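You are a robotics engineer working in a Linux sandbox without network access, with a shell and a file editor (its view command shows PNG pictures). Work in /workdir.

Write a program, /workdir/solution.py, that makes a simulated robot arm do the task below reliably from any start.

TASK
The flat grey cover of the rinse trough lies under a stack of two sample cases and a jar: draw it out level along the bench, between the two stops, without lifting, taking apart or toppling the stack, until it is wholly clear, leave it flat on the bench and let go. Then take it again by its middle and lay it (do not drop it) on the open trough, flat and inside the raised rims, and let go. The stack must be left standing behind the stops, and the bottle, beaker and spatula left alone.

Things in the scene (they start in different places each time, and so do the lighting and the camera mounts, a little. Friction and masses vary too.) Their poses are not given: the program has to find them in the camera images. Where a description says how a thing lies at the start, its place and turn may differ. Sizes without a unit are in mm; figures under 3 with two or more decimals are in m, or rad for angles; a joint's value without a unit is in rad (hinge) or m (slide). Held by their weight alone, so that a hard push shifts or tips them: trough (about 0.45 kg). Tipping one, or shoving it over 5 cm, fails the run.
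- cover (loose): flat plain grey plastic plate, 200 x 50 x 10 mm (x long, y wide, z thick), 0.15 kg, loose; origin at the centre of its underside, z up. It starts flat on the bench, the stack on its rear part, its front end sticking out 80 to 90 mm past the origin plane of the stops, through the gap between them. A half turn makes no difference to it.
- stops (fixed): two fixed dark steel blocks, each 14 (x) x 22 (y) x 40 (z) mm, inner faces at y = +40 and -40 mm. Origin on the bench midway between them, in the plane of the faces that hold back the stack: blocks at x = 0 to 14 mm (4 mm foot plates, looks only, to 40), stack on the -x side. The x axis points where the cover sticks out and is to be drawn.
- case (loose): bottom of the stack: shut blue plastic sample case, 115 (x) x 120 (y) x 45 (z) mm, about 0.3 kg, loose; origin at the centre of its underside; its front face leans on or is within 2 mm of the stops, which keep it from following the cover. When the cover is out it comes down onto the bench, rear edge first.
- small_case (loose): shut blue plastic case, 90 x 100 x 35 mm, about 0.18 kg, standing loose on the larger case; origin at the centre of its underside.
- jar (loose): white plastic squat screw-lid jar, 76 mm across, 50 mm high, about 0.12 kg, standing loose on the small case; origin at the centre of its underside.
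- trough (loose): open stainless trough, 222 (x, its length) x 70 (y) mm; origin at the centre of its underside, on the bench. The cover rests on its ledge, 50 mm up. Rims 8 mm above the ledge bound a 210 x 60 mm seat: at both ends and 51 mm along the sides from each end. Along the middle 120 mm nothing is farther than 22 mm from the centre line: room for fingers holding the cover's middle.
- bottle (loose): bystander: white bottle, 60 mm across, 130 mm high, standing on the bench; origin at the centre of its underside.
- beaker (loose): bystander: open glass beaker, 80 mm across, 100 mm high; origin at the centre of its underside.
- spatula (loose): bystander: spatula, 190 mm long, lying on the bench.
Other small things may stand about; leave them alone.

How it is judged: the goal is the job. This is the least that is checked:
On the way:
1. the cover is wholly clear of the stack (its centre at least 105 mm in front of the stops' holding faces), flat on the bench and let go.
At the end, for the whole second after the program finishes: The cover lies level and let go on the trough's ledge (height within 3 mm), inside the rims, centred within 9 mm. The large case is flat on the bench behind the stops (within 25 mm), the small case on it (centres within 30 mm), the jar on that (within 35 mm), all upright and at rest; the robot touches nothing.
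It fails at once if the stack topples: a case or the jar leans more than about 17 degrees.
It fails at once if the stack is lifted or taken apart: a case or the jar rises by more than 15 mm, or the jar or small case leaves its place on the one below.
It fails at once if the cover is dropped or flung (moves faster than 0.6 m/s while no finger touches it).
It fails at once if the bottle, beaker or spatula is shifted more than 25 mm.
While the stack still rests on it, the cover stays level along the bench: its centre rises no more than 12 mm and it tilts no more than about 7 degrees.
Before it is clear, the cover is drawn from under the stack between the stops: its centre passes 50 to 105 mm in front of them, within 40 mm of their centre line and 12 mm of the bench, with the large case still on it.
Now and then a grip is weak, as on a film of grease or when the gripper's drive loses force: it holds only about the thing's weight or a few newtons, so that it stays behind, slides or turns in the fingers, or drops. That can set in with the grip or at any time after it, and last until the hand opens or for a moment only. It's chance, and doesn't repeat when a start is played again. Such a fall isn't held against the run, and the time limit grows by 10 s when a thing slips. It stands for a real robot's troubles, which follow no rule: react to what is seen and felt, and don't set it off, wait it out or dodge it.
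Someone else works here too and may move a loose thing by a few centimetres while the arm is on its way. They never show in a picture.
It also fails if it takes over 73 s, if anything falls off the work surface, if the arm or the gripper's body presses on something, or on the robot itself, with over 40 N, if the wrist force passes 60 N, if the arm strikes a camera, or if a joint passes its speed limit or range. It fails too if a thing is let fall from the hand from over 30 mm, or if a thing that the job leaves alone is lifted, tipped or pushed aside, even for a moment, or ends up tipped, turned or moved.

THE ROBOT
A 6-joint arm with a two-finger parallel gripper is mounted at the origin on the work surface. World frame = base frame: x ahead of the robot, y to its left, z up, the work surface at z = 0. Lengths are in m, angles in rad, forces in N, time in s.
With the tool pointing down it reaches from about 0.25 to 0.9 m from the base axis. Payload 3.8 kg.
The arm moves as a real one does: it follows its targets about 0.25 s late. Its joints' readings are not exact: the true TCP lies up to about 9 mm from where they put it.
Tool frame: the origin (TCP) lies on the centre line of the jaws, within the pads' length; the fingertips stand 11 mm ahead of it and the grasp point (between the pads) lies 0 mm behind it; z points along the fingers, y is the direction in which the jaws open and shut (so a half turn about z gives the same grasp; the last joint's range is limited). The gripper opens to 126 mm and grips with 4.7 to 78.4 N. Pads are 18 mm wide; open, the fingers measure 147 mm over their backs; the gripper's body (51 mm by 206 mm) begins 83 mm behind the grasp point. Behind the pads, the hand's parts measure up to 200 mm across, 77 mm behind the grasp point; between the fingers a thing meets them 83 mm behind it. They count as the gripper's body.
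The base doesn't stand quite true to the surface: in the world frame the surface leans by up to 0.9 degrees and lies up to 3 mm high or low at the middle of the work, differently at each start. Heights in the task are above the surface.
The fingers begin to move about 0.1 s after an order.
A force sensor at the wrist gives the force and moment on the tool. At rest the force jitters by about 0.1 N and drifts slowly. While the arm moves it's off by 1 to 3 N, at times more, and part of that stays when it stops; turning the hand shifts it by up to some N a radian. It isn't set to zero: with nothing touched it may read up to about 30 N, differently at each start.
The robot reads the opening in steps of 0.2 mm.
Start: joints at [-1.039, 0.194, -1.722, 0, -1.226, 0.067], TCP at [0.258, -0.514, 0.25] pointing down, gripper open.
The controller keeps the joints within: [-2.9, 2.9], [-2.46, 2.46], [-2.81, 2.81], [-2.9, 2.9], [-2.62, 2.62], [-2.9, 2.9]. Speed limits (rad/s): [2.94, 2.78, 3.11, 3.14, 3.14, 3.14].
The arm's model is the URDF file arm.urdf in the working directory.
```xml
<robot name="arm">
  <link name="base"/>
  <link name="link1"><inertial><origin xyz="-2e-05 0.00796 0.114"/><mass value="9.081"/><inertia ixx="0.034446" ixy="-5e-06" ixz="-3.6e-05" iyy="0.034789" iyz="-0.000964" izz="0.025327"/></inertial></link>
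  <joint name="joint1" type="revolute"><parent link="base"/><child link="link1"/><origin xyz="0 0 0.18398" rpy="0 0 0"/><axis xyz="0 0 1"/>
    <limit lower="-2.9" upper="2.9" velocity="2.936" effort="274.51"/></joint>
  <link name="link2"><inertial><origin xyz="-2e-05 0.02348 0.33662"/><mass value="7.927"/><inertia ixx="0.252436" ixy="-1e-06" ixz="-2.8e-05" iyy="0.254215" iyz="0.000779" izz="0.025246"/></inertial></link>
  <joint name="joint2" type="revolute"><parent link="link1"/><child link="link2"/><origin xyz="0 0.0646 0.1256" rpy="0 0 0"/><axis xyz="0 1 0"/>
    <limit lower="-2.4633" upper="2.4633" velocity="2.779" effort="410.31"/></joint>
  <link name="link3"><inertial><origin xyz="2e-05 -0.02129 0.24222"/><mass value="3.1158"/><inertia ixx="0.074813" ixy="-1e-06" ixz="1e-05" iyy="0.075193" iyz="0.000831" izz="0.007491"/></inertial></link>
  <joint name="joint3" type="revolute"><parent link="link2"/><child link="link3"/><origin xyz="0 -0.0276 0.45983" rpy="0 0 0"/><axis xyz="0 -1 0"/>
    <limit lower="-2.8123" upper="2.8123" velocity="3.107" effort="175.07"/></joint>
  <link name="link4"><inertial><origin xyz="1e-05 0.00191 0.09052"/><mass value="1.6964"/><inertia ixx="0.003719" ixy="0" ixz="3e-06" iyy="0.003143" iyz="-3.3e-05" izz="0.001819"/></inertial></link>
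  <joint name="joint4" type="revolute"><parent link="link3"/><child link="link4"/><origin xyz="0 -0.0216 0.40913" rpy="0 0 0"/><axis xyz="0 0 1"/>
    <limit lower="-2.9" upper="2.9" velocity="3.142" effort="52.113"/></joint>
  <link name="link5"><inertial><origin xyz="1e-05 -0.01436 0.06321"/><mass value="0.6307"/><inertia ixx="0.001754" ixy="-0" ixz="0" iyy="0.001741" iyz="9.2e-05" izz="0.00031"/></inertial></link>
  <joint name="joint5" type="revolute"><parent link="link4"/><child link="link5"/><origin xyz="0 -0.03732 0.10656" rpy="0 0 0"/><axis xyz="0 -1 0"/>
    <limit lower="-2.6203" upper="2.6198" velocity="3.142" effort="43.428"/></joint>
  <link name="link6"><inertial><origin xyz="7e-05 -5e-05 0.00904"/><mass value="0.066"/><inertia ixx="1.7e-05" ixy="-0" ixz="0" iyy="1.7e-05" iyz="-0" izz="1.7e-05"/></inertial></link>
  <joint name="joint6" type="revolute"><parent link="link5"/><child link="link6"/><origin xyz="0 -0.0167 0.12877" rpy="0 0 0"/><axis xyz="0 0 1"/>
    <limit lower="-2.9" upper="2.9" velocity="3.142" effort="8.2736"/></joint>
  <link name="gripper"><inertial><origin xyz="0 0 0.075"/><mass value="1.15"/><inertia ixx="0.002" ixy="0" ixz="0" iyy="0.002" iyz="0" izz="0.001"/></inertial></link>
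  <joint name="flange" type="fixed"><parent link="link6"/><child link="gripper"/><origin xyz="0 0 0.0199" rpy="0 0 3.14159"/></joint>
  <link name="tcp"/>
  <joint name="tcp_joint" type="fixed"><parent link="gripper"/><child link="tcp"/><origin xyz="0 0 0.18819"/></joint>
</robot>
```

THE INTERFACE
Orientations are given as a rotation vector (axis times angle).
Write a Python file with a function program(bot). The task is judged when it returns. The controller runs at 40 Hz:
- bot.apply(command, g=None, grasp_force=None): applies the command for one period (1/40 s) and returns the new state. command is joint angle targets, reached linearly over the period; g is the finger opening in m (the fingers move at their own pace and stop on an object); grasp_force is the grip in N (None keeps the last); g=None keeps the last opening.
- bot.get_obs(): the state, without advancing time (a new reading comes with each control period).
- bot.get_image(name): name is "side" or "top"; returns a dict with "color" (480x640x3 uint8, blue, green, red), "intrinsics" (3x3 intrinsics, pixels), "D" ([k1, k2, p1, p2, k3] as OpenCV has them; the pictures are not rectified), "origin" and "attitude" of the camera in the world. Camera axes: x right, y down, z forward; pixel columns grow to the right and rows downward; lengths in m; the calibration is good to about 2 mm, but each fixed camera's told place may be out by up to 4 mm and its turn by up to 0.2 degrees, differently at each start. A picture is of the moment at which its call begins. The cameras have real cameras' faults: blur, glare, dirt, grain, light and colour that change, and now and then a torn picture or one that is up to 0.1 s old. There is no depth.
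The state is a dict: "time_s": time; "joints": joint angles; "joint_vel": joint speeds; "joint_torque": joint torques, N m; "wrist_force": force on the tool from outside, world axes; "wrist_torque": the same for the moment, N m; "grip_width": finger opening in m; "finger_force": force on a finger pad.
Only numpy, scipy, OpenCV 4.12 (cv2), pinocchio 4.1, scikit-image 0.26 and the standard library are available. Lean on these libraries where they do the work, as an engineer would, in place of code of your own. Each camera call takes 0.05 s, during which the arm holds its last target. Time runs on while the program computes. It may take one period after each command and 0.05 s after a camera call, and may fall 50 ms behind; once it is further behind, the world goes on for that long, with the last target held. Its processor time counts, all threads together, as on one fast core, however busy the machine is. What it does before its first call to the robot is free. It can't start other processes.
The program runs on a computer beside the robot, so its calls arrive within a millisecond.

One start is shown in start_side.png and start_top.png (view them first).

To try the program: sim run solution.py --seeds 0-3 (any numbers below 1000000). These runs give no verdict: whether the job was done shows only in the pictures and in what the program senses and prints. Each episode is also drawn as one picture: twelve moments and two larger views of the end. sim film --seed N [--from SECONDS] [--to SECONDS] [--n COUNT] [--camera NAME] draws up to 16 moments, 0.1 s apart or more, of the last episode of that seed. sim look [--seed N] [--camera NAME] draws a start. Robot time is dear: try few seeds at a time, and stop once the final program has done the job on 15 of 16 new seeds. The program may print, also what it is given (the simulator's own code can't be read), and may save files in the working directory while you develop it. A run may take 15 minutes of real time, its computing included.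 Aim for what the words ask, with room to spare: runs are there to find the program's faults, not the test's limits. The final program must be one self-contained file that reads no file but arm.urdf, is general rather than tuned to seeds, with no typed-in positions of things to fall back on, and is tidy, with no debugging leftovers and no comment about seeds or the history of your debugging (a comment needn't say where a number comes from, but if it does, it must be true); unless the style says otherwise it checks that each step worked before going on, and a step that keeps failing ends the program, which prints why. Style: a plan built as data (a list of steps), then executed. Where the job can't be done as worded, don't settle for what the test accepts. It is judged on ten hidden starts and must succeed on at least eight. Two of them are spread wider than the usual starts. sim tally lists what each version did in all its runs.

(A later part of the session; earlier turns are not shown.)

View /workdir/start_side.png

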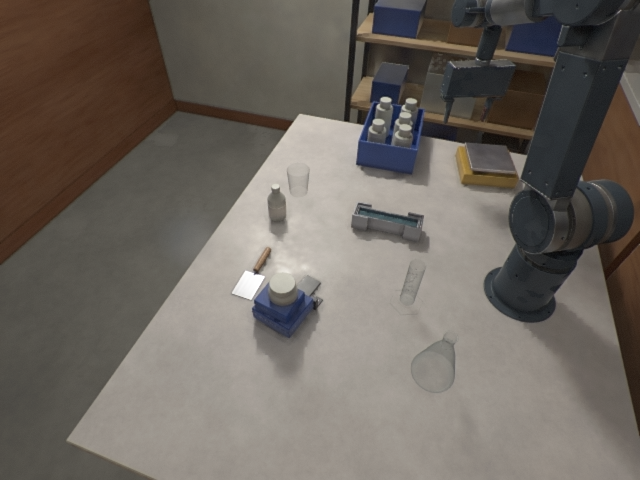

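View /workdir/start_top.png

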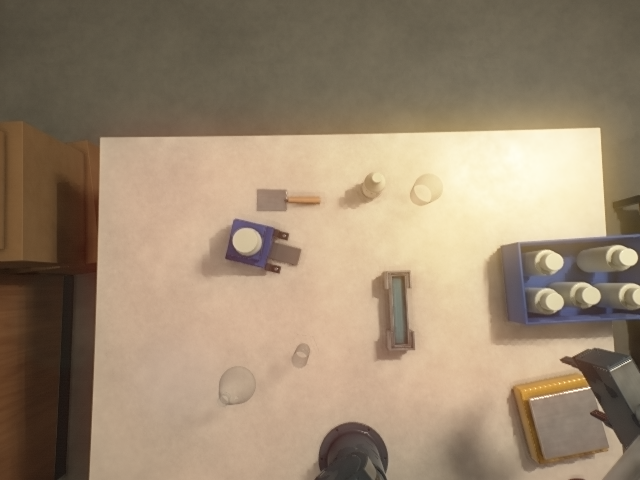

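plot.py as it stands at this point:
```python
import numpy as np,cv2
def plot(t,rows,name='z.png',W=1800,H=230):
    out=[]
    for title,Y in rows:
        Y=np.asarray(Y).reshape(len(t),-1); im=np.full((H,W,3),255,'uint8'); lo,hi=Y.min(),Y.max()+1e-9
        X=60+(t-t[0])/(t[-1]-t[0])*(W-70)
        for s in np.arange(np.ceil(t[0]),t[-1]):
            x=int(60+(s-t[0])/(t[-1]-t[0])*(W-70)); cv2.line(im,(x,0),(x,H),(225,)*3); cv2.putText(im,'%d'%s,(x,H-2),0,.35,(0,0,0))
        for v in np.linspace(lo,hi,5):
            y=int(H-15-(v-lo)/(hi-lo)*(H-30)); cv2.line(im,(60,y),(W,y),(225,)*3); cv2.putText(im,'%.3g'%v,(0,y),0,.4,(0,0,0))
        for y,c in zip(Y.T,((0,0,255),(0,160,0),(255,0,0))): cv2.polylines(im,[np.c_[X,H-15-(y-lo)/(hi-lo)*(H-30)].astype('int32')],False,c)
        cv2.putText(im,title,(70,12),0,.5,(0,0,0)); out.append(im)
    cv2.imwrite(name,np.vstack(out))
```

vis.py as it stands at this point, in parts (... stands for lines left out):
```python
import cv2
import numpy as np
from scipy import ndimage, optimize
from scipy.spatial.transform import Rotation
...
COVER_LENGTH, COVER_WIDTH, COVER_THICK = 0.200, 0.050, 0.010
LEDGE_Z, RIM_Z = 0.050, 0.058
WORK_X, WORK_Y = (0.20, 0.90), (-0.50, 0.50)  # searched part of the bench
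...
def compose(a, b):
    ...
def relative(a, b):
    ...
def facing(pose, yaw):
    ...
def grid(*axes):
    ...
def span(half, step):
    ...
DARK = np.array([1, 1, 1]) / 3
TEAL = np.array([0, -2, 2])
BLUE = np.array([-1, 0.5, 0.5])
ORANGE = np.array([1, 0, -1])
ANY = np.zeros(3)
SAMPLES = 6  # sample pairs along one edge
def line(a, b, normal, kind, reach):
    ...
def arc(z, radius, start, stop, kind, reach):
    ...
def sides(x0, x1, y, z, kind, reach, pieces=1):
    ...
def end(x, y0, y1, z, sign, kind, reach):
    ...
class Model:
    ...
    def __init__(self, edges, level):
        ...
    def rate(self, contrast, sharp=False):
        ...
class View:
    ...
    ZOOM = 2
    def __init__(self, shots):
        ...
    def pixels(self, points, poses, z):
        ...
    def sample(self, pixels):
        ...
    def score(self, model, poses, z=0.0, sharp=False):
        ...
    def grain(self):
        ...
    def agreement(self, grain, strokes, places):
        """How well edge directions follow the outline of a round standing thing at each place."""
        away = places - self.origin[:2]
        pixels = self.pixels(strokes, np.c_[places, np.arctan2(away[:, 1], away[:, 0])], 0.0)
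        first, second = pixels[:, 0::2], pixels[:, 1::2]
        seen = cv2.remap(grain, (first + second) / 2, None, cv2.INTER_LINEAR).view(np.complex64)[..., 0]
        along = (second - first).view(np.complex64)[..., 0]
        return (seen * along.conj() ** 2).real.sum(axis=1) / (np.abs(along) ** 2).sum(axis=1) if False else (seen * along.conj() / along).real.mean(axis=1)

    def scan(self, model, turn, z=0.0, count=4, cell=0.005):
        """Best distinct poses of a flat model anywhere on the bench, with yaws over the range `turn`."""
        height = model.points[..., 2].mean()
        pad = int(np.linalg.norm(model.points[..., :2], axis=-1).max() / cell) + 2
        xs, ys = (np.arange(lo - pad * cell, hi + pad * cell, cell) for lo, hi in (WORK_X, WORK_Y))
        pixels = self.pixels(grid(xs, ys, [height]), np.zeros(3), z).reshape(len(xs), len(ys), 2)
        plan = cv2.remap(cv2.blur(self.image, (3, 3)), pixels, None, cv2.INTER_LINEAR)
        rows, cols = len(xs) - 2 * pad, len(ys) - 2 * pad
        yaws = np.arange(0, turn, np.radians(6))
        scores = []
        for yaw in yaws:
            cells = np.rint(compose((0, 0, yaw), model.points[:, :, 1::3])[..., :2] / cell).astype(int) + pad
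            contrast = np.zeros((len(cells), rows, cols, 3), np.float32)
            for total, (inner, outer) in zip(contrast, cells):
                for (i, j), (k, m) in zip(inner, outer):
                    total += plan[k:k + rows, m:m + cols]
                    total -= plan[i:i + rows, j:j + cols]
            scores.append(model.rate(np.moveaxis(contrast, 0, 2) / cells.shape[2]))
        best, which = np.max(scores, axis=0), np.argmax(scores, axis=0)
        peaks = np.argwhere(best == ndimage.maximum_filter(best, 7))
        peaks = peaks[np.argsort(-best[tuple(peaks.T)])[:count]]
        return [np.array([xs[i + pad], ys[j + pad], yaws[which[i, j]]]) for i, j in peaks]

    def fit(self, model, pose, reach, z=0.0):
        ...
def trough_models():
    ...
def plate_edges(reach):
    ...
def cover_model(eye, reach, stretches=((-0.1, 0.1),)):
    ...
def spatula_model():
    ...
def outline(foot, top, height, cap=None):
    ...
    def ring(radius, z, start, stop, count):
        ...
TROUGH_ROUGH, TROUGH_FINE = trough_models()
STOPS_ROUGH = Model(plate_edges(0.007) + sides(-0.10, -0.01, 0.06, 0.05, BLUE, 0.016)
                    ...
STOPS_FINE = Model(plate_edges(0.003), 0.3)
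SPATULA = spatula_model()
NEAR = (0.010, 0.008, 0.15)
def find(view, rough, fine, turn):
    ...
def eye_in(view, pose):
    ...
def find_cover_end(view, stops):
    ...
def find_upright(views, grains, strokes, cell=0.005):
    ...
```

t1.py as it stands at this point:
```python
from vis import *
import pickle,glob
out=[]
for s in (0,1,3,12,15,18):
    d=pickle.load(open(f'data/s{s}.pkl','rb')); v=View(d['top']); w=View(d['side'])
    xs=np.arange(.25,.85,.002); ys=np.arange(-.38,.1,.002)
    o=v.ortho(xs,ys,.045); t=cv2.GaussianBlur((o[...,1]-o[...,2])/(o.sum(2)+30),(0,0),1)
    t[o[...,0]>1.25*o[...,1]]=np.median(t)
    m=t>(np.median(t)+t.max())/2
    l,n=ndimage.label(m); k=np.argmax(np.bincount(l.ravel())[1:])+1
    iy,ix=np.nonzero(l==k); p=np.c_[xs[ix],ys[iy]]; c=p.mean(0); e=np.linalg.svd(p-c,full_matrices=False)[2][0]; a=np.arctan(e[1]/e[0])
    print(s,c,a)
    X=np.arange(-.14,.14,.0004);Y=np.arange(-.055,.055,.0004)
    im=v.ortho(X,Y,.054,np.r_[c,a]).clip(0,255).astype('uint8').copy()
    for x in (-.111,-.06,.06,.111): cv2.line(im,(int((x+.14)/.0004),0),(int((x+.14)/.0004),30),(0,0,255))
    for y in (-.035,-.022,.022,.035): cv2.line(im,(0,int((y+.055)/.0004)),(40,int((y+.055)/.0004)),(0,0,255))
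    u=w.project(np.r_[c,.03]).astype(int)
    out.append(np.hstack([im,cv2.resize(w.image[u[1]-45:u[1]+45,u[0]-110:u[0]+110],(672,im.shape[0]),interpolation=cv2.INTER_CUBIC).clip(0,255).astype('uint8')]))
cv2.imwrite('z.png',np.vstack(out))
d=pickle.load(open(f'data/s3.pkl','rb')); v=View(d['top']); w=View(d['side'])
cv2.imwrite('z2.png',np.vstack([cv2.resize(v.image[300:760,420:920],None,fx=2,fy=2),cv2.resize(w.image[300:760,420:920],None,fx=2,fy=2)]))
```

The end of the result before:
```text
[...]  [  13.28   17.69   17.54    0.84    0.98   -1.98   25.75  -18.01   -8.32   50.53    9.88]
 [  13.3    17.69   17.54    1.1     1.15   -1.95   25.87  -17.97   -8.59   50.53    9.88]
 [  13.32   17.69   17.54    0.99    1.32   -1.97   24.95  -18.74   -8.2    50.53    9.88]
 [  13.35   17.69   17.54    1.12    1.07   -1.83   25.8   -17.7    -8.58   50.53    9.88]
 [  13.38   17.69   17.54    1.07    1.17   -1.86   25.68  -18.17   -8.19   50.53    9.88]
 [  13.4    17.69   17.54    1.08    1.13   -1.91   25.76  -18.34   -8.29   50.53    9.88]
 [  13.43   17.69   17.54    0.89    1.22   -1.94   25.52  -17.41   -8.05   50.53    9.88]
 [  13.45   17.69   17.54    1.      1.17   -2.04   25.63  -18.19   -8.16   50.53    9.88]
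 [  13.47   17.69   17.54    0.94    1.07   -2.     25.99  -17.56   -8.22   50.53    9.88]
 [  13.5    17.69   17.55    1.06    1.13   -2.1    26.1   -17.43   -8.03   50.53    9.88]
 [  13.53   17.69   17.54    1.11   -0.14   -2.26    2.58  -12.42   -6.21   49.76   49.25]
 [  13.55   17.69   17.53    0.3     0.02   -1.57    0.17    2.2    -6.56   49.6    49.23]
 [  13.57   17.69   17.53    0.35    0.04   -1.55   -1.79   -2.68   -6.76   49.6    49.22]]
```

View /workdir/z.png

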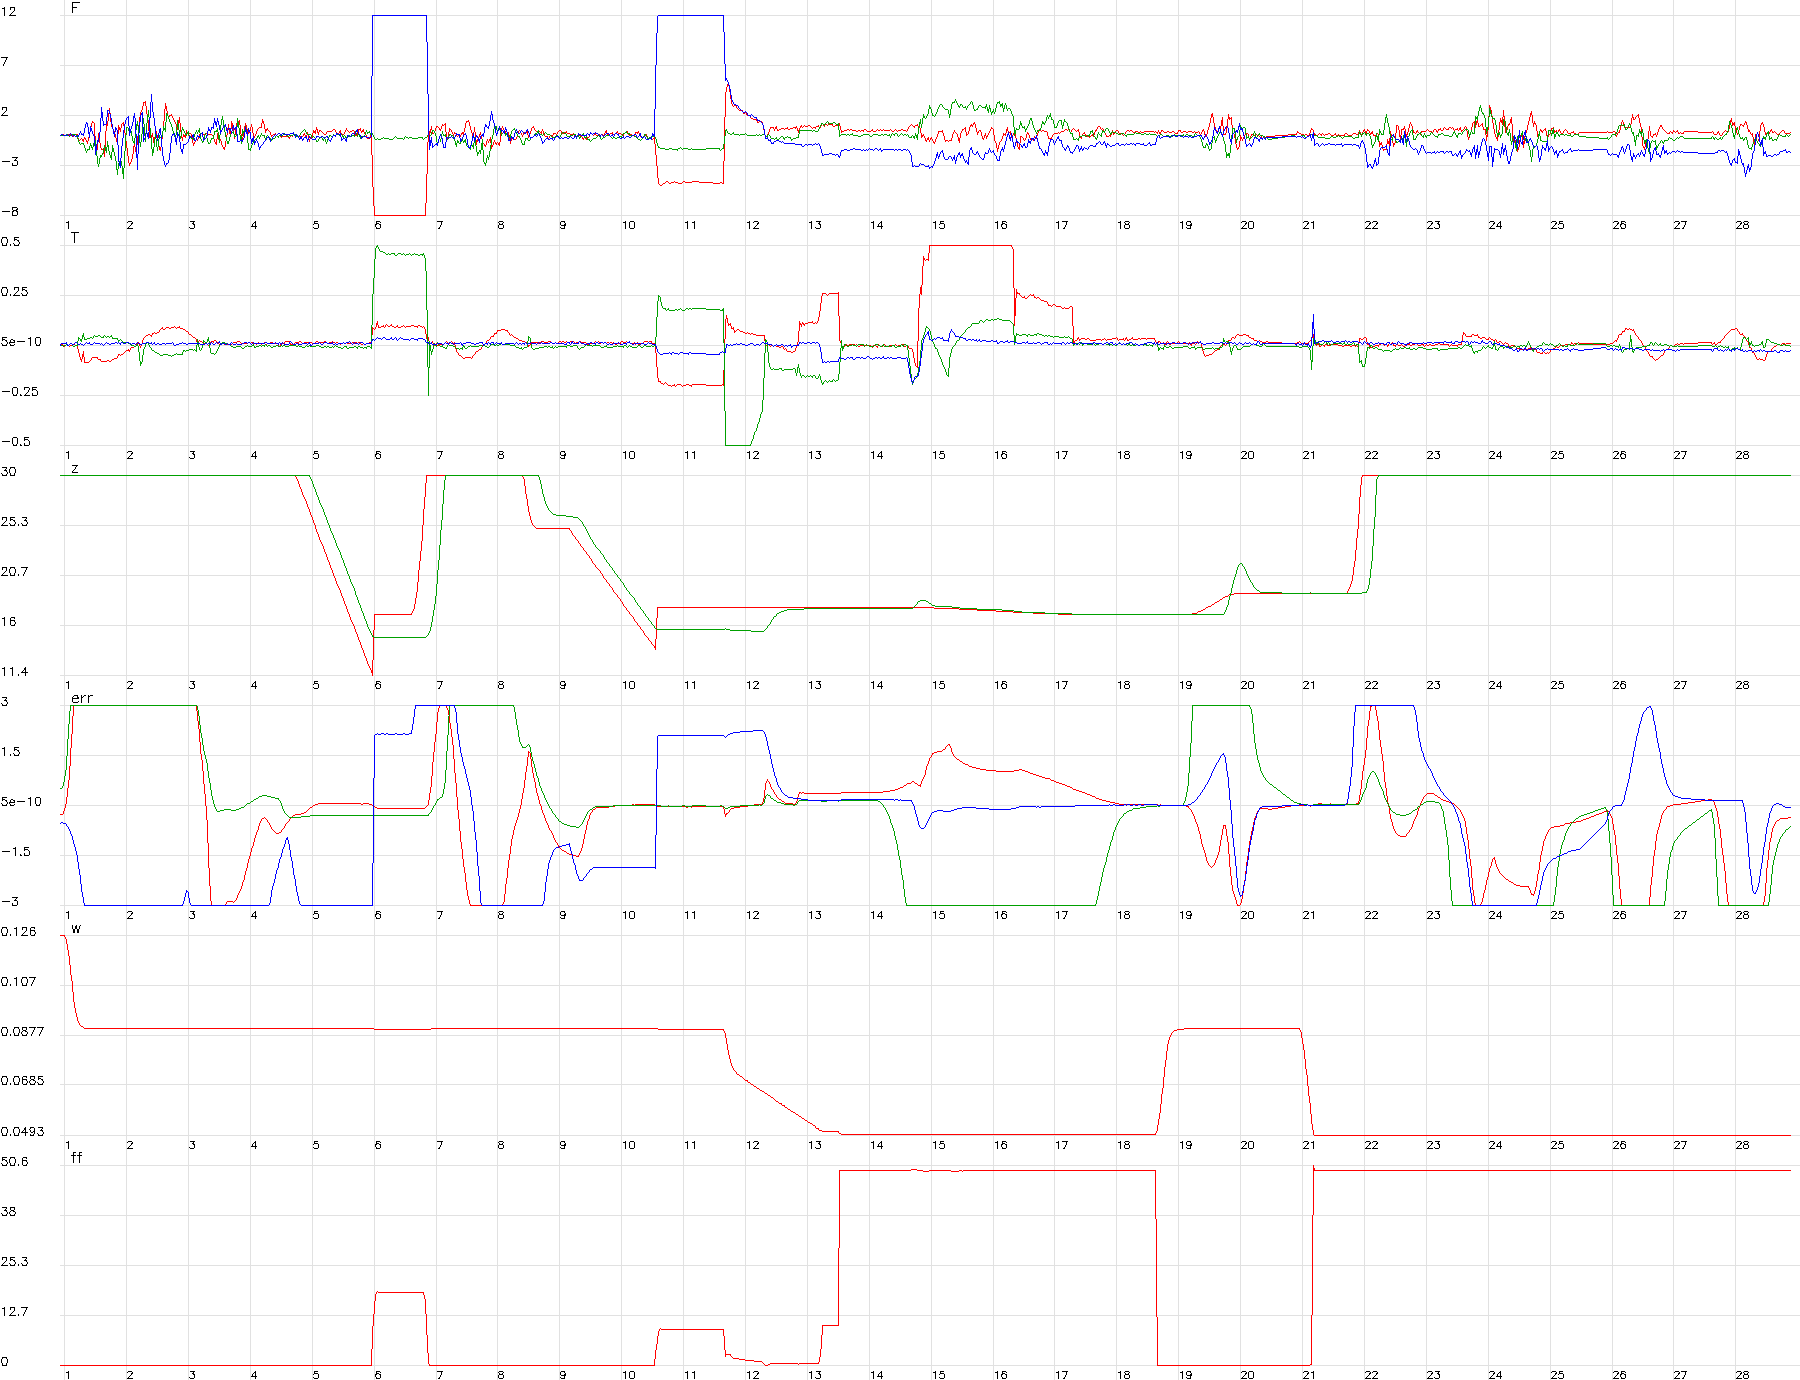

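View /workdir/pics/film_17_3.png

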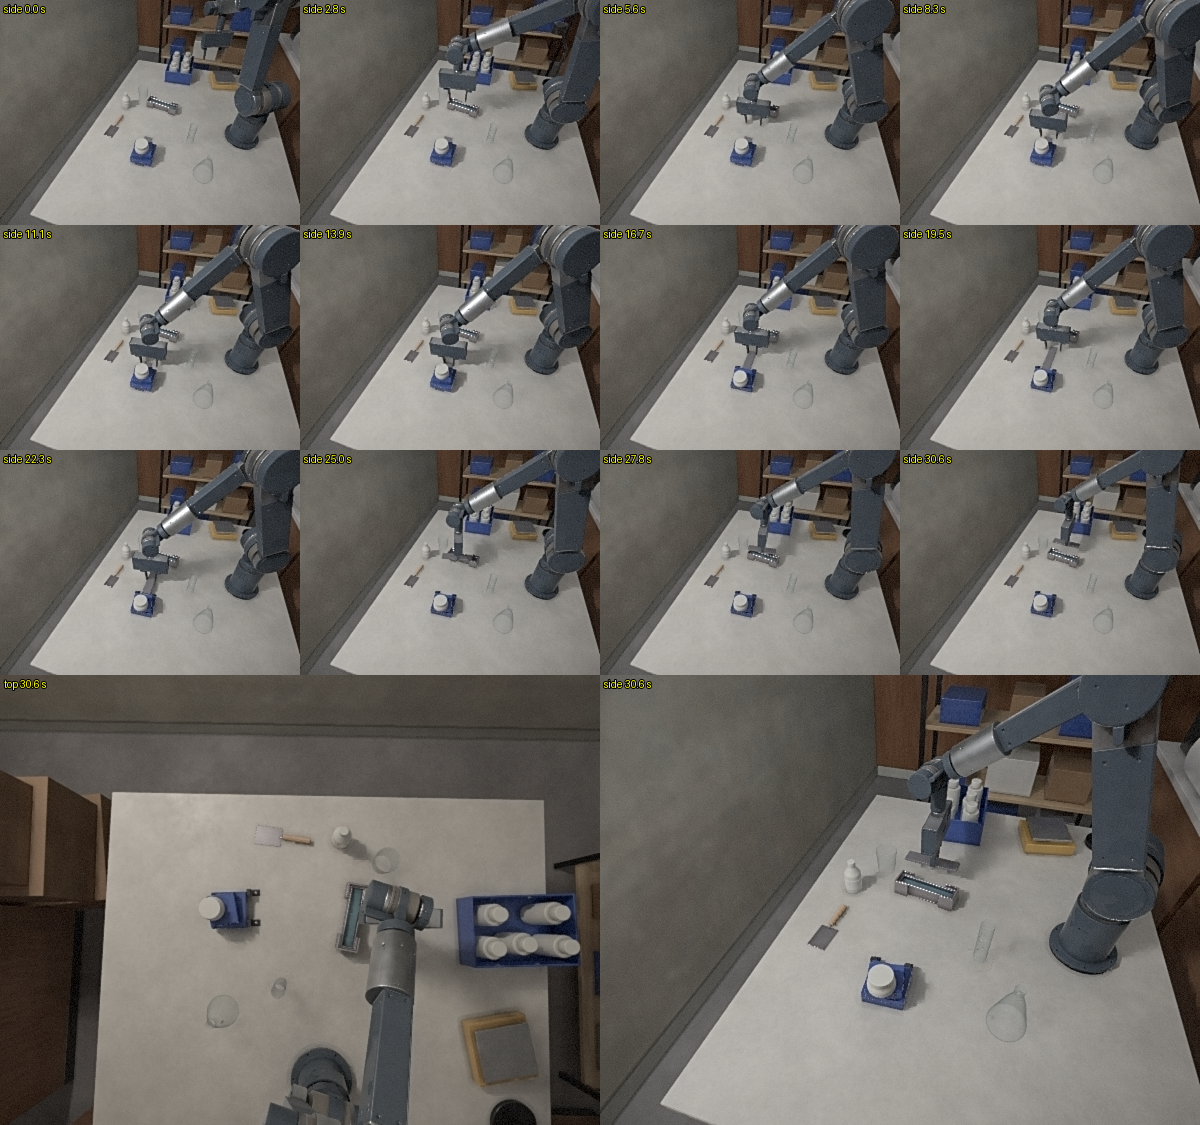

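```bash
cd /workdir; cat > e2_body.py <<'E'
import pickle
def program(bot):
    A=Arm(bot); A.move(np.array([.55,0,-1.5,.25]),2); A.wait(.5); q0=A.q.copy(); L=[]
    def run(d,K):
        ref=q0+d[0]
        for x in d:
            des=q0+x
            ref=ref+(des-ref)*0.1
            c=des+K*(ref-A.obs['joints']); A.obs=o=bot.apply(c)
            L.append(np.r_[o['time_s'],des-q0,c-q0,o['joints']-q0,o['joint_torque']])
    tri=np.r_[np.linspace(0,.02,50),np.linspace(.02,0,50),np.zeros(20),np.full(50,.004),np.zeros(50)]
    run(tri,0); run(tri,2); run(tri,5)
    pickle.dump(np.array(L),open('data/e2.pkl','wb'))
E
cat vis.py arm.py e2_body.py > e2.py; sim run e2.py --seeds 3
python3 -c "
import pickle,numpy as np
from plot import *
L=pickle.load(open('data/e2.pkl','rb'))
plot(L[:,0],[('j%d'%(j+1),L[:,[1+j,13+j]]*1000) for j in range(6)]+[('tau',L[:,19:22]-L[:,19:22].mean(0))])
"
```

View /workdir/z.png

```text
seed 3: stopped at 15.40 s: the force at the wrist passed 60 N (15.4 s)
  peaks (forces smoothed over 0.04 s; joint_speed as a share of its limit): {'wrist_N': 61.0, 'joint_speed': 1.03}
seed 3 drawn, picture: /workdir/pics/film_18_3.png
1 run
Traceback (most recent call last):
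  File "<string>", line 4, in <module>
    L=pickle.load(open('data/e2.pkl','rb'))
                  ~~~~^^^^^^^^^^^^^^^^^^^^
FileNotFoundError: [Errno 2] No such file or directory: 'data/e2.pkl'
```

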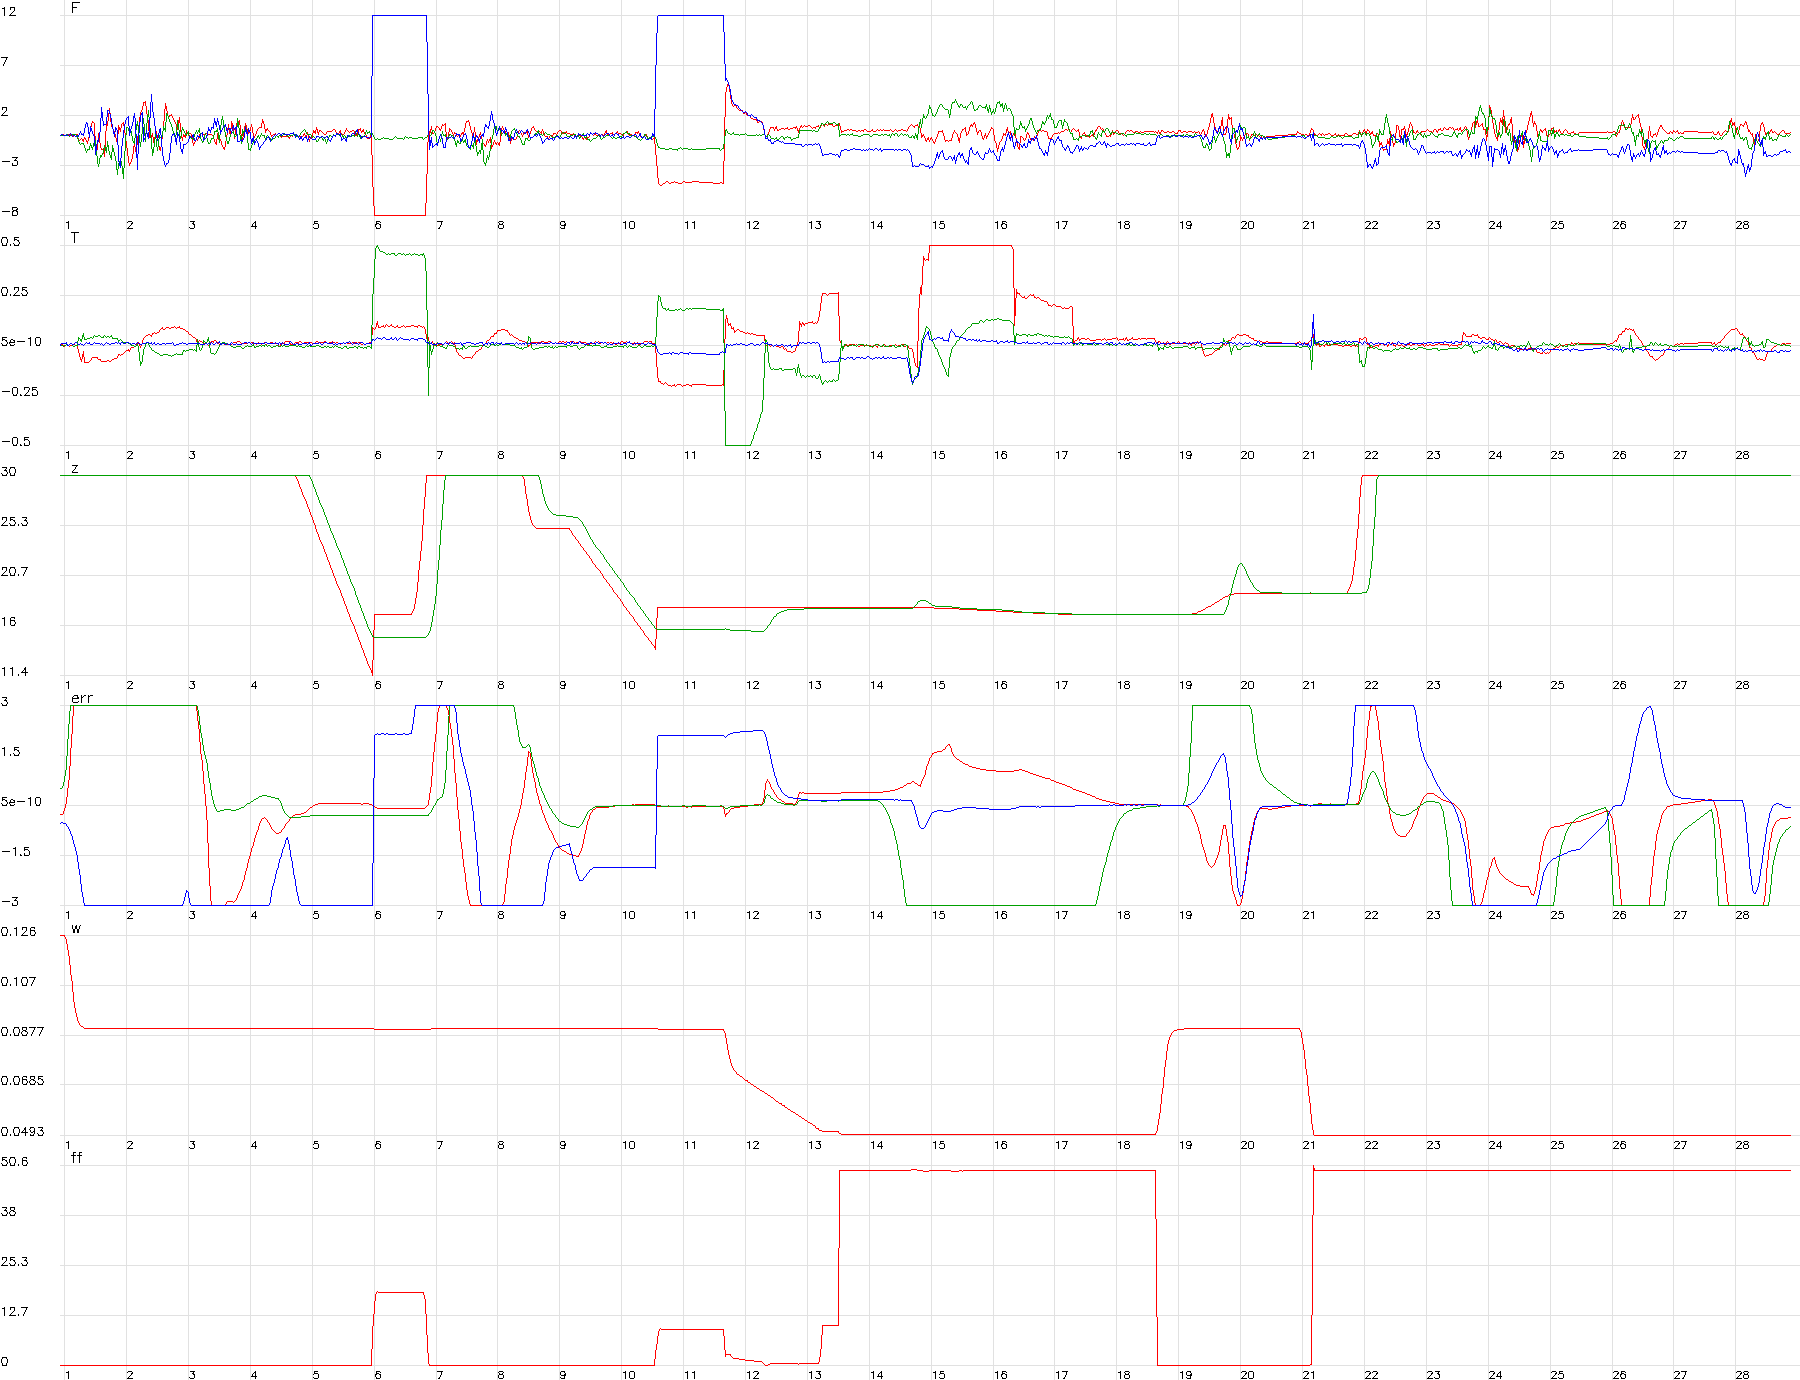

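```bash
cd /workdir; sed -i 's/run(tri,0); run(tri,2); run(tri,5)/run(tri,0); run(tri,1)/' e2_body.py
cat vis.py arm.py e2_body.py > e2.py; sim run e2.py --seeds 3
python3 -c "
import pickle,numpy as np
from plot import *
L=pickle.load(open('data/e2.pkl','rb'))
plot(L[:,0],[('j%d'%(j+1),L[:,[1+j,13+j]]*1000) for j in range(6)]+[('tau',L[:,19:22]-L[:,19:22].mean(0))])
"
```

View /workdir/z.png

```text
seed 3: ran (14.8 s)
  peaks (forces smoothed over 0.04 s; joint_speed as a share of its limit): {'wrist_N': 0.96, 'joint_speed': 0.46}
seed 3 drawn, picture: /workdir/pics/film_19_3.png
1 run
```

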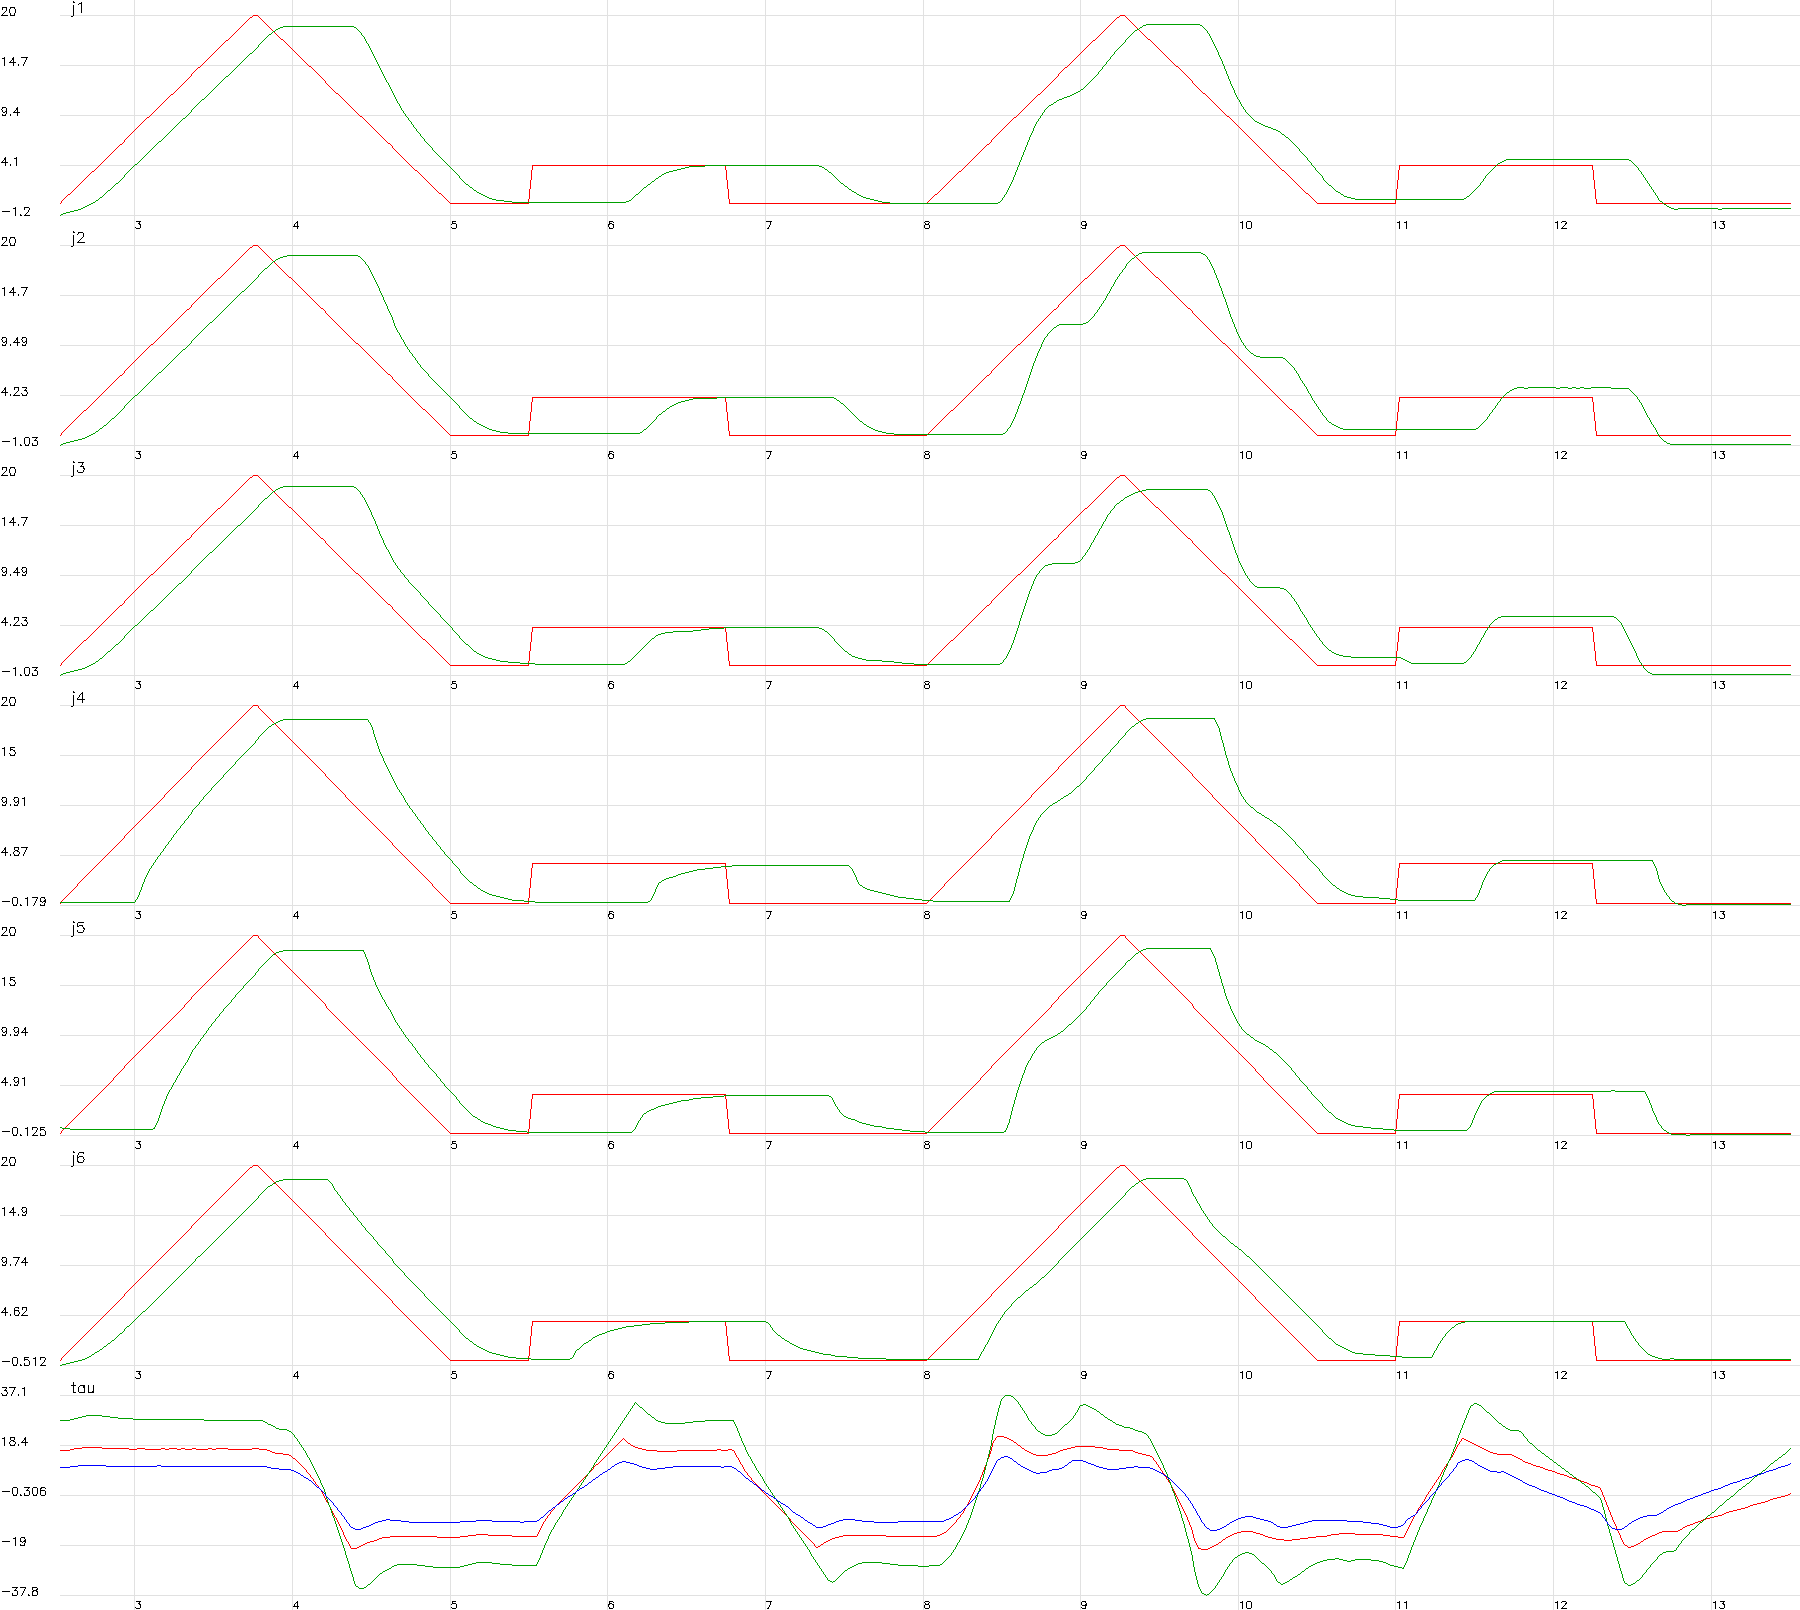

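```bash
cd /workdir; python3 - <<'E'
s=open('vis.py').read()
a=s.index('        return (seen * along.conj() ** 2)'); b=s.index('    def scan(self')
s=s[:a]+'        return (seen * along.conj() / along).real.mean(axis=1)\n\n'+s[b:]
open('vis.py','w').write(s)
E
cat > t3.py <<'E'
from vis import *
import pickle
V=[]
for s in (0,1,2,3,6,8,9,12,13,15,16,20):
    d=pickle.load(open(f'data/s{s}.pkl','rb')); v=View(d['top']); w=View(d['side']); V.append((v,w,v.grain(),w.grain()))
def sc(st,c,k):
    v,w,g,h=V[k]; p=grid(span(.02,.002),span(.02,.002))+c
    return v.agreement(g,st,p).max(),w.agreement(h,st,p).max()
for r in (.015,.017,.019,.021):
    print(r,[np.mean([sc(outline(r,r,h),(.305,.14),k) for k in range(12)],0).round(2).tolist() for h in (.14,.15,.16,.17,.18)])
B={1:(.79,-.045),2:(.74,.03),7:(.735,0),8:(.77,-.27),9:(.775,-.195)}
for r in (.03,.0325,.035,.04):
    print(r,[np.mean([sc(outline(r,t,.1),c,k) for k,c in B.items()],0).round(2).tolist() for t in (.036,.038,.04)])
B={0:(.735,-.18),1:(.715,-.215),3:(.79,-.05),4:(.79,-.035),8:(.725,.035),9:(.785,-.025),10:(.7,-.025)}
for r in (.027,.0285,.03):
    print(r,[np.mean([sc(outline(r,r,h,(c_,.13)),c,k) for k,c in B.items()],0).round(2).tolist() for h in (.07,.08,.09) for c_ in (.011,.013)])
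v,w=V[3][:2]
xs=np.arange(.3,.7,.001);ys=np.arange(-.75,-.3,.001)
o=[[ (np.exp(u.sample(u.pixels(grid(xs,ys,[z]),np.zeros(3),0).reshape(len(xs),len(ys),2)))-10).clip(0,255).astype('uint8') for z in (0,.1,.13,.17)] for u in (v,w)]
cv2.imwrite('z.png',np.vstack([np.hstack(r) for r in o]))
E
python3 t3.py
```

View /workdir/z.png

```text
0.015 [[0.27000001072883606, 0.2800000011920929], [0.2800000011920929, 0.28999999165534973], [0.28999999165534973, 0.30000001192092896], [0.3100000023841858, 0.28999999165534973], [0.33000001311302185, 0.25999999046325684]]
0.017 [[0.3499999940395355, 0.33000001311302185], [0.36000001430511475, 0.3499999940395355], [0.38999998569488525, 0.3700000047683716], [0.4099999964237213, 0.33000001311302185], [0.41999998688697815, 0.30000001192092896]]
0.019 [[0.41999998688697815, 0.3400000035762787], [0.4699999988079071, 0.3700000047683716], [0.5, 0.3499999940395355], [0.5099999904632568, 0.3100000023841858], [0.5099999904632568, 0.28999999165534973]]
0.021 [[0.5899999737739563, 0.41999998688697815], [0.5899999737739563, 0.49000000953674316], [0.5699999928474426, 0.4300000071525574], [0.5299999713897705, 0.4000000059604645], [0.47999998927116394, 0.38999998569488525]]
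0.03 [[0.36000001430511475, 0.41999998688697815], [0.3700000047683716, 0.4099999964237213], [0.4000000059604645, 0.4099999964237213]]
0.0325 [[0.41999998688697815, 0.3799999952316284], [0.4099999964237213, 0.4099999964237213], [0.46000000834465027, 0.5099999904632568]]
0.035 [[0.4300000071525574, 0.4000000059604645], [0.46000000834465027, 0.46000000834465027], [0.5, 0.5199999809265137]]
0.04 [[0.41999998688697815, 0.33000001311302185], [0.4399999976158142, 0.3400000035762787], [0.4300000071525574, 0.3499999940395355]]
0.027 [[0.2800000011920929, 0.3100000023841858], [0.3199999928474426, 0.3100000023841858], [0.28999999165534973, 0.33000001311302185], [0.33000001311302185, 0.33000001311302185], [0.30000001192092896, 0.30000001192092896], [0.3499999940395355, 0.30000001192092896]]
0.0285 [[0.3100000023841858, 0.33000001311302185], [0.3400000035762787, 0.3400000035762787], [0.3199999928474426, 0.3400000035762787], [0.3700000047683716, 0.3499999940395355], [0.3199999928474426, 0.3100000023841858], [0.3700000047683716, 0.3199999928474426]]
0.03 [[0.3400000035762787, 0.3400000035762787], [0.3700000047683716, 0.3499999940395355], [0.3499999940395355, 0.3400000035762787], [0.3799999952316284, 0.36000001430511475], [0.33000001311302185, 0.3100000023841858], [0.3700000047683716, 0.3199999928474426]]
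```

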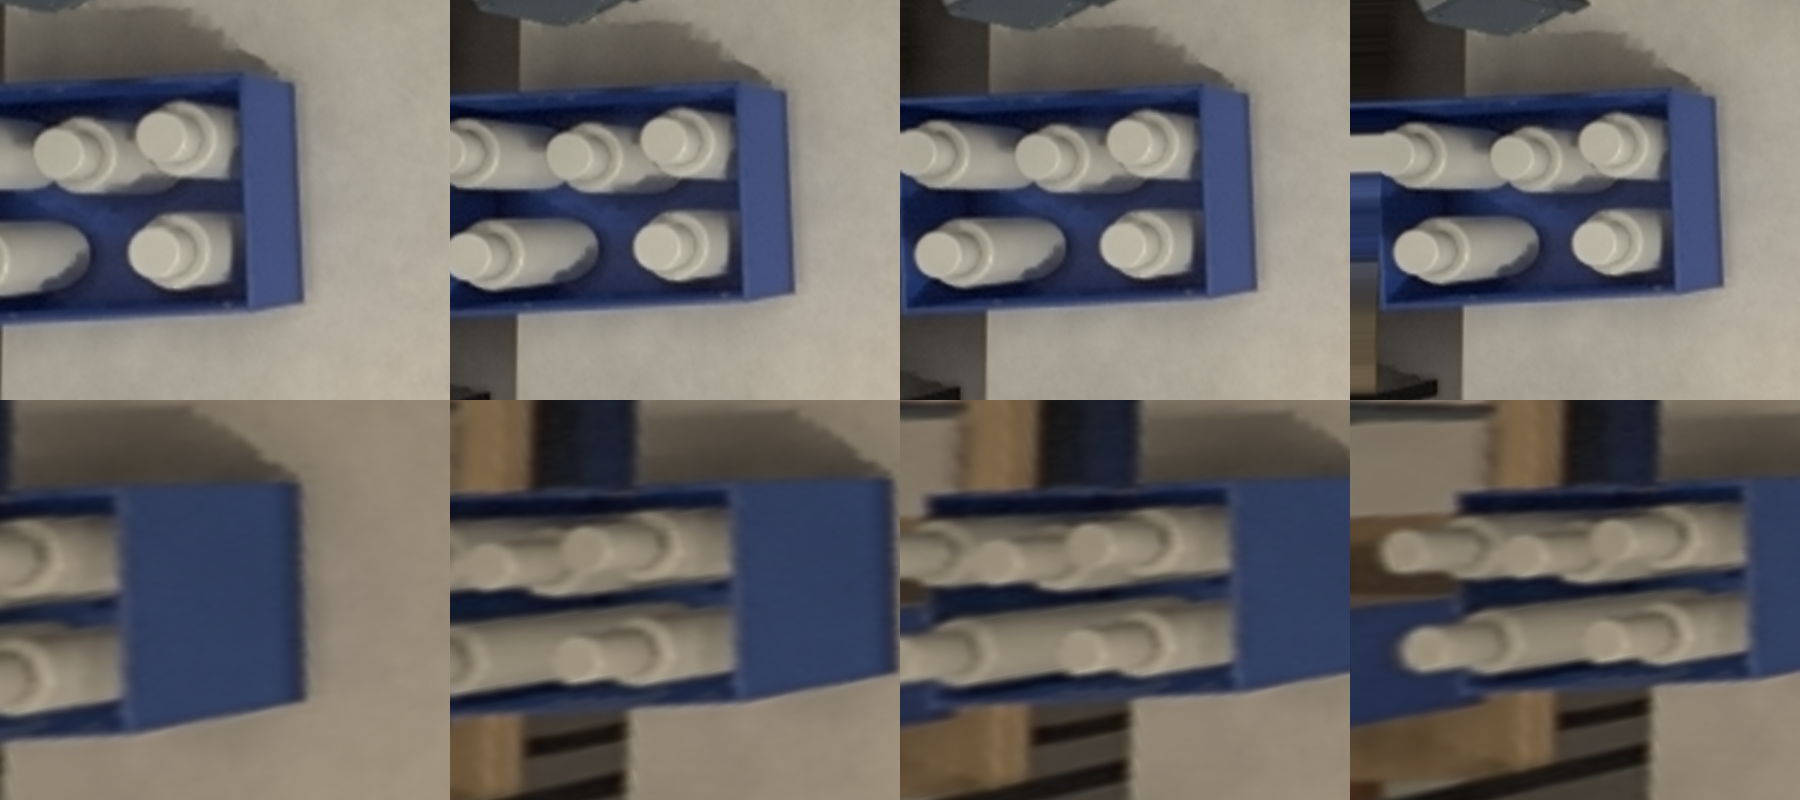

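```bash
cd /workdir; cat > t4.py <<'E'
from vis import *
import pickle,sys
from multiprocessing import Pool
ref=pickle.load(open('data/s3.pkl','rb'))['top'][0]
UP=[(outline(.035,.04,.1),.04,.1),(outline(.03,.03,.08,(.013,.13)),.03,.13),(outline(.021,.021,.15),.021,.15)]
def job(s):
    sh=dict(ref,color=cv2.imread(f'looks/top_{s}.png')); v=View([sh]*3)
    tr=find(v,TROUGH_ROUGH,TROUGH_FINE,np.pi); st=find(v,STOPS_ROUGH,STOPS_FINE,2*np.pi); cv=find_cover_end(v,st[0]); g=v.grain()
    D=[]
    for k,(o,r,h) in enumerate(UP):
        P=grid(np.arange(.62,.86,.004),np.arange(-.35,.12,.004)) if k<2 else grid(np.arange(.26,.36,.004),np.arange(.08,.2,.004))
        sc=v.agreement(g,o,P)
        for d in D: sc[np.linalg.norm(P-d[:2],axis=1)<.06]=0
        if sc.max()>.27: D.append(np.r_[P[sc.argmax()],r,h,sc.max()])
    return s,tr,st,cv,D
if __name__=='__main__':
    R=Pool(4).map(job,range(120)); pickle.dump(R,open('data/layouts.pkl','wb'))
    T=np.array([np.r_[facing(r[1][0],0),r[1][1]] for r in R]); S=np.array([np.r_[r[2][0],r[2][1]] for r in R]); C=np.array([np.r_[relative(r[2][0],r[3][0]),r[3][1]] for r in R])
    np.set_printoptions(precision=3,suppress=True)
    for X in (T,S,C): print(np.percentile(X,[0,2,10,50,90,98,100],axis=0))
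E
cat > t5.py <<'E'
from vis import *
import pickle
R=pickle.load(open('data/layouts.pkl','rb'))
def clr(poses,hx,hy,D):
    l=np.abs(relative(poses[...,None,:],np.c_[D[:,:2],0*D[:,0]])[...,:2])-(hx,hy)
    return (np.linalg.norm(np.maximum(l,0),axis=-1)+np.minimum(l.max(-1),0)-D[:,2]).min(-1)
E_=grid([.112,.118,.125],span(.032,.008),span(.35,.05))
U=np.linspace(0,1,9)[:,None]
for s,tr,st,cv,D in R:
    D=np.array([d[:4] for d in D]).reshape(-1,4)
    tp=[(x,y,0) for x in (-.111,-.085,-.06,.06,.085,.111) for y in (-.035,0,.035)]+[(x,y,0) for x in (-.03,0,.03) for y in (-.022,.022)]
    T=np.c_[compose(tr[0],tp)[:,:2],np.zeros(len(tp)),np.full(len(tp),.058)]
    B=np.c_[compose(st[0],[(x,y,0) for x in (0,.014) for y in (-.04,.04)])[:,:2],np.zeros(4),np.zeros(4)]
    c0=relative(st[0],cv[0]); P=compose(st[0],c0+(E_[:,None]-c0)*U)
    ok=(clr(P,.1,.025,B).min(1)>.004)&(E_[:,0]-.1*np.cos(E_[:,2])-.025*abs(np.sin(E_[:,2]))>.008)
    cc=clr(P,.1,.025,np.r_[D,T]).min(1); cc[~ok]=-1
    J=np.r_[D,[np.r_[compose(st[0],(-.057,0,0))[:2],.05,.14]]]
    def H(g,p): return clr(compose(P,(g+.1*p,0,0)),.0255+abs(p)*.025,.103,J)
    res=[]
    for ps in ([0],[0,-.35,.35]):
        Hs=np.array([H(g,p) for g in (.078,.04,.01) for p in ps]); mid=np.max([H(g,p)[:,-1] for p in ps for g in (0,)],0)
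        one=Hs[:len(ps)].min(2).max(0); two=np.minimum(Hs[:len(ps),:,:5].min(2).max(0),Hs[:,:,4:].min(2).max(0))
        res+=[np.minimum(np.minimum(cc,mid),x).max() for x in (one,two)]
    k=np.argmin(np.abs(E_-(.125,0,0)).sum(1)); straight=min(cc[k],H(.078,0)[k].min())
    if straight<.015: print(s,'straight %.0f'%(straight*1000),'cover only %.0f'%(cc.max()*1000),(np.array(res)*1000).round(),len(D))
E
export OMP_NUM_THREADS=1 OPENBLAS_NUM_THREADS=1; python3 t4.py; python3 t5.py
```

```text
[[ 0.357 -0.514 -1.506  0.245]
 [ 0.369 -0.356 -0.416  0.318]
 [ 0.396 -0.31  -0.379  0.416]
 [ 0.48  -0.235 -0.027  0.676]
 [ 0.59  -0.145  0.39   0.856]
 [ 0.634 -0.098  0.476  0.92 ]
 [ 0.661 -0.062  0.493  0.964]]
[[0.39  0.087 4.424 0.64 ]
 [0.416 0.102 4.437 0.796]
 [0.447 0.135 4.474 0.912]
 [0.525 0.226 4.714 0.985]
 [0.617 0.328 4.971 0.993]
 [0.667 0.355 5.032 0.996]
 [0.705 0.364 5.047 0.998]]
[[-0.019 -0.009 -0.111  0.63 ]
 [-0.019 -0.008 -0.065  0.808]
 [-0.017 -0.006 -0.042  0.875]
 [-0.013  0.    -0.001  0.955]
 [-0.009  0.004  0.046  0.991]
 [-0.007  0.007  0.093  0.995]
 [-0.005  0.01   0.099  0.997]]
2 straight 15 cover only 98 [25. 25. 25. 25.] 2
8 straight 1 cover only 45 [16. 44. 16. 44.] 3
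10 straight -1 cover only 31 [31. 31. 31. 31.] 3
12 straight -12 cover only 108 [33. 38. 33. 38.] 3
13 straight 14 cover only 140 [44. 44. 51. 51.] 3
15 straight -16 cover only 11 [11. 11. 11. 11.] 3
24 straight 3 cover only 117 [39. 48. 39. 48.] 3
29 straight -9 cover only 105 [31. 31. 31. 31.] 3
31 straight -13 cover only 19 [ 9.  9. 10. 10.] 2
37 straight -31 cover only 38 [-9. 35.  2. 35.] 3
42 straight -43 cover only 50 [-22.  25.  -4.  25.] 3
44 straight -60 cover only 32 [-43.  -2. -32.   2.] 3
46 straight 6 cover only 106 [31. 33. 31. 33.] 3
47 straight 14 cover only 107 [35. 35. 35. 35.] 3
49 straight -22 cover only 81 [22. 42. 22. 42.] 3
60 straight -42 cover only 78 [ 3. 13.  6. 13.] 3
63 straight -60 cover only 54 [-23.  15. -14.  15.] 3
67 straight -54 cover only 52 [-22.  -9. -17.   5.] 3
80 straight -15 cover only 27 [-1. 27.  2. 27.] 3
82 straight -49 cover only 16 [-35.  13. -15.  13.] 3
96 straight -18 cover only 102 [27. 33. 27. 33.] 3
101 straight -24 cover only 71 [-3. -3.  1.  1.] 3
106 straight -58 cover only 41 [-34. -13. -30.   3.] 3
108 straight -8 cover only 102 [25. 25. 25. 25.] 3
112 straight -23 cover only 94 [19. 26. 19. 26.] 3
```

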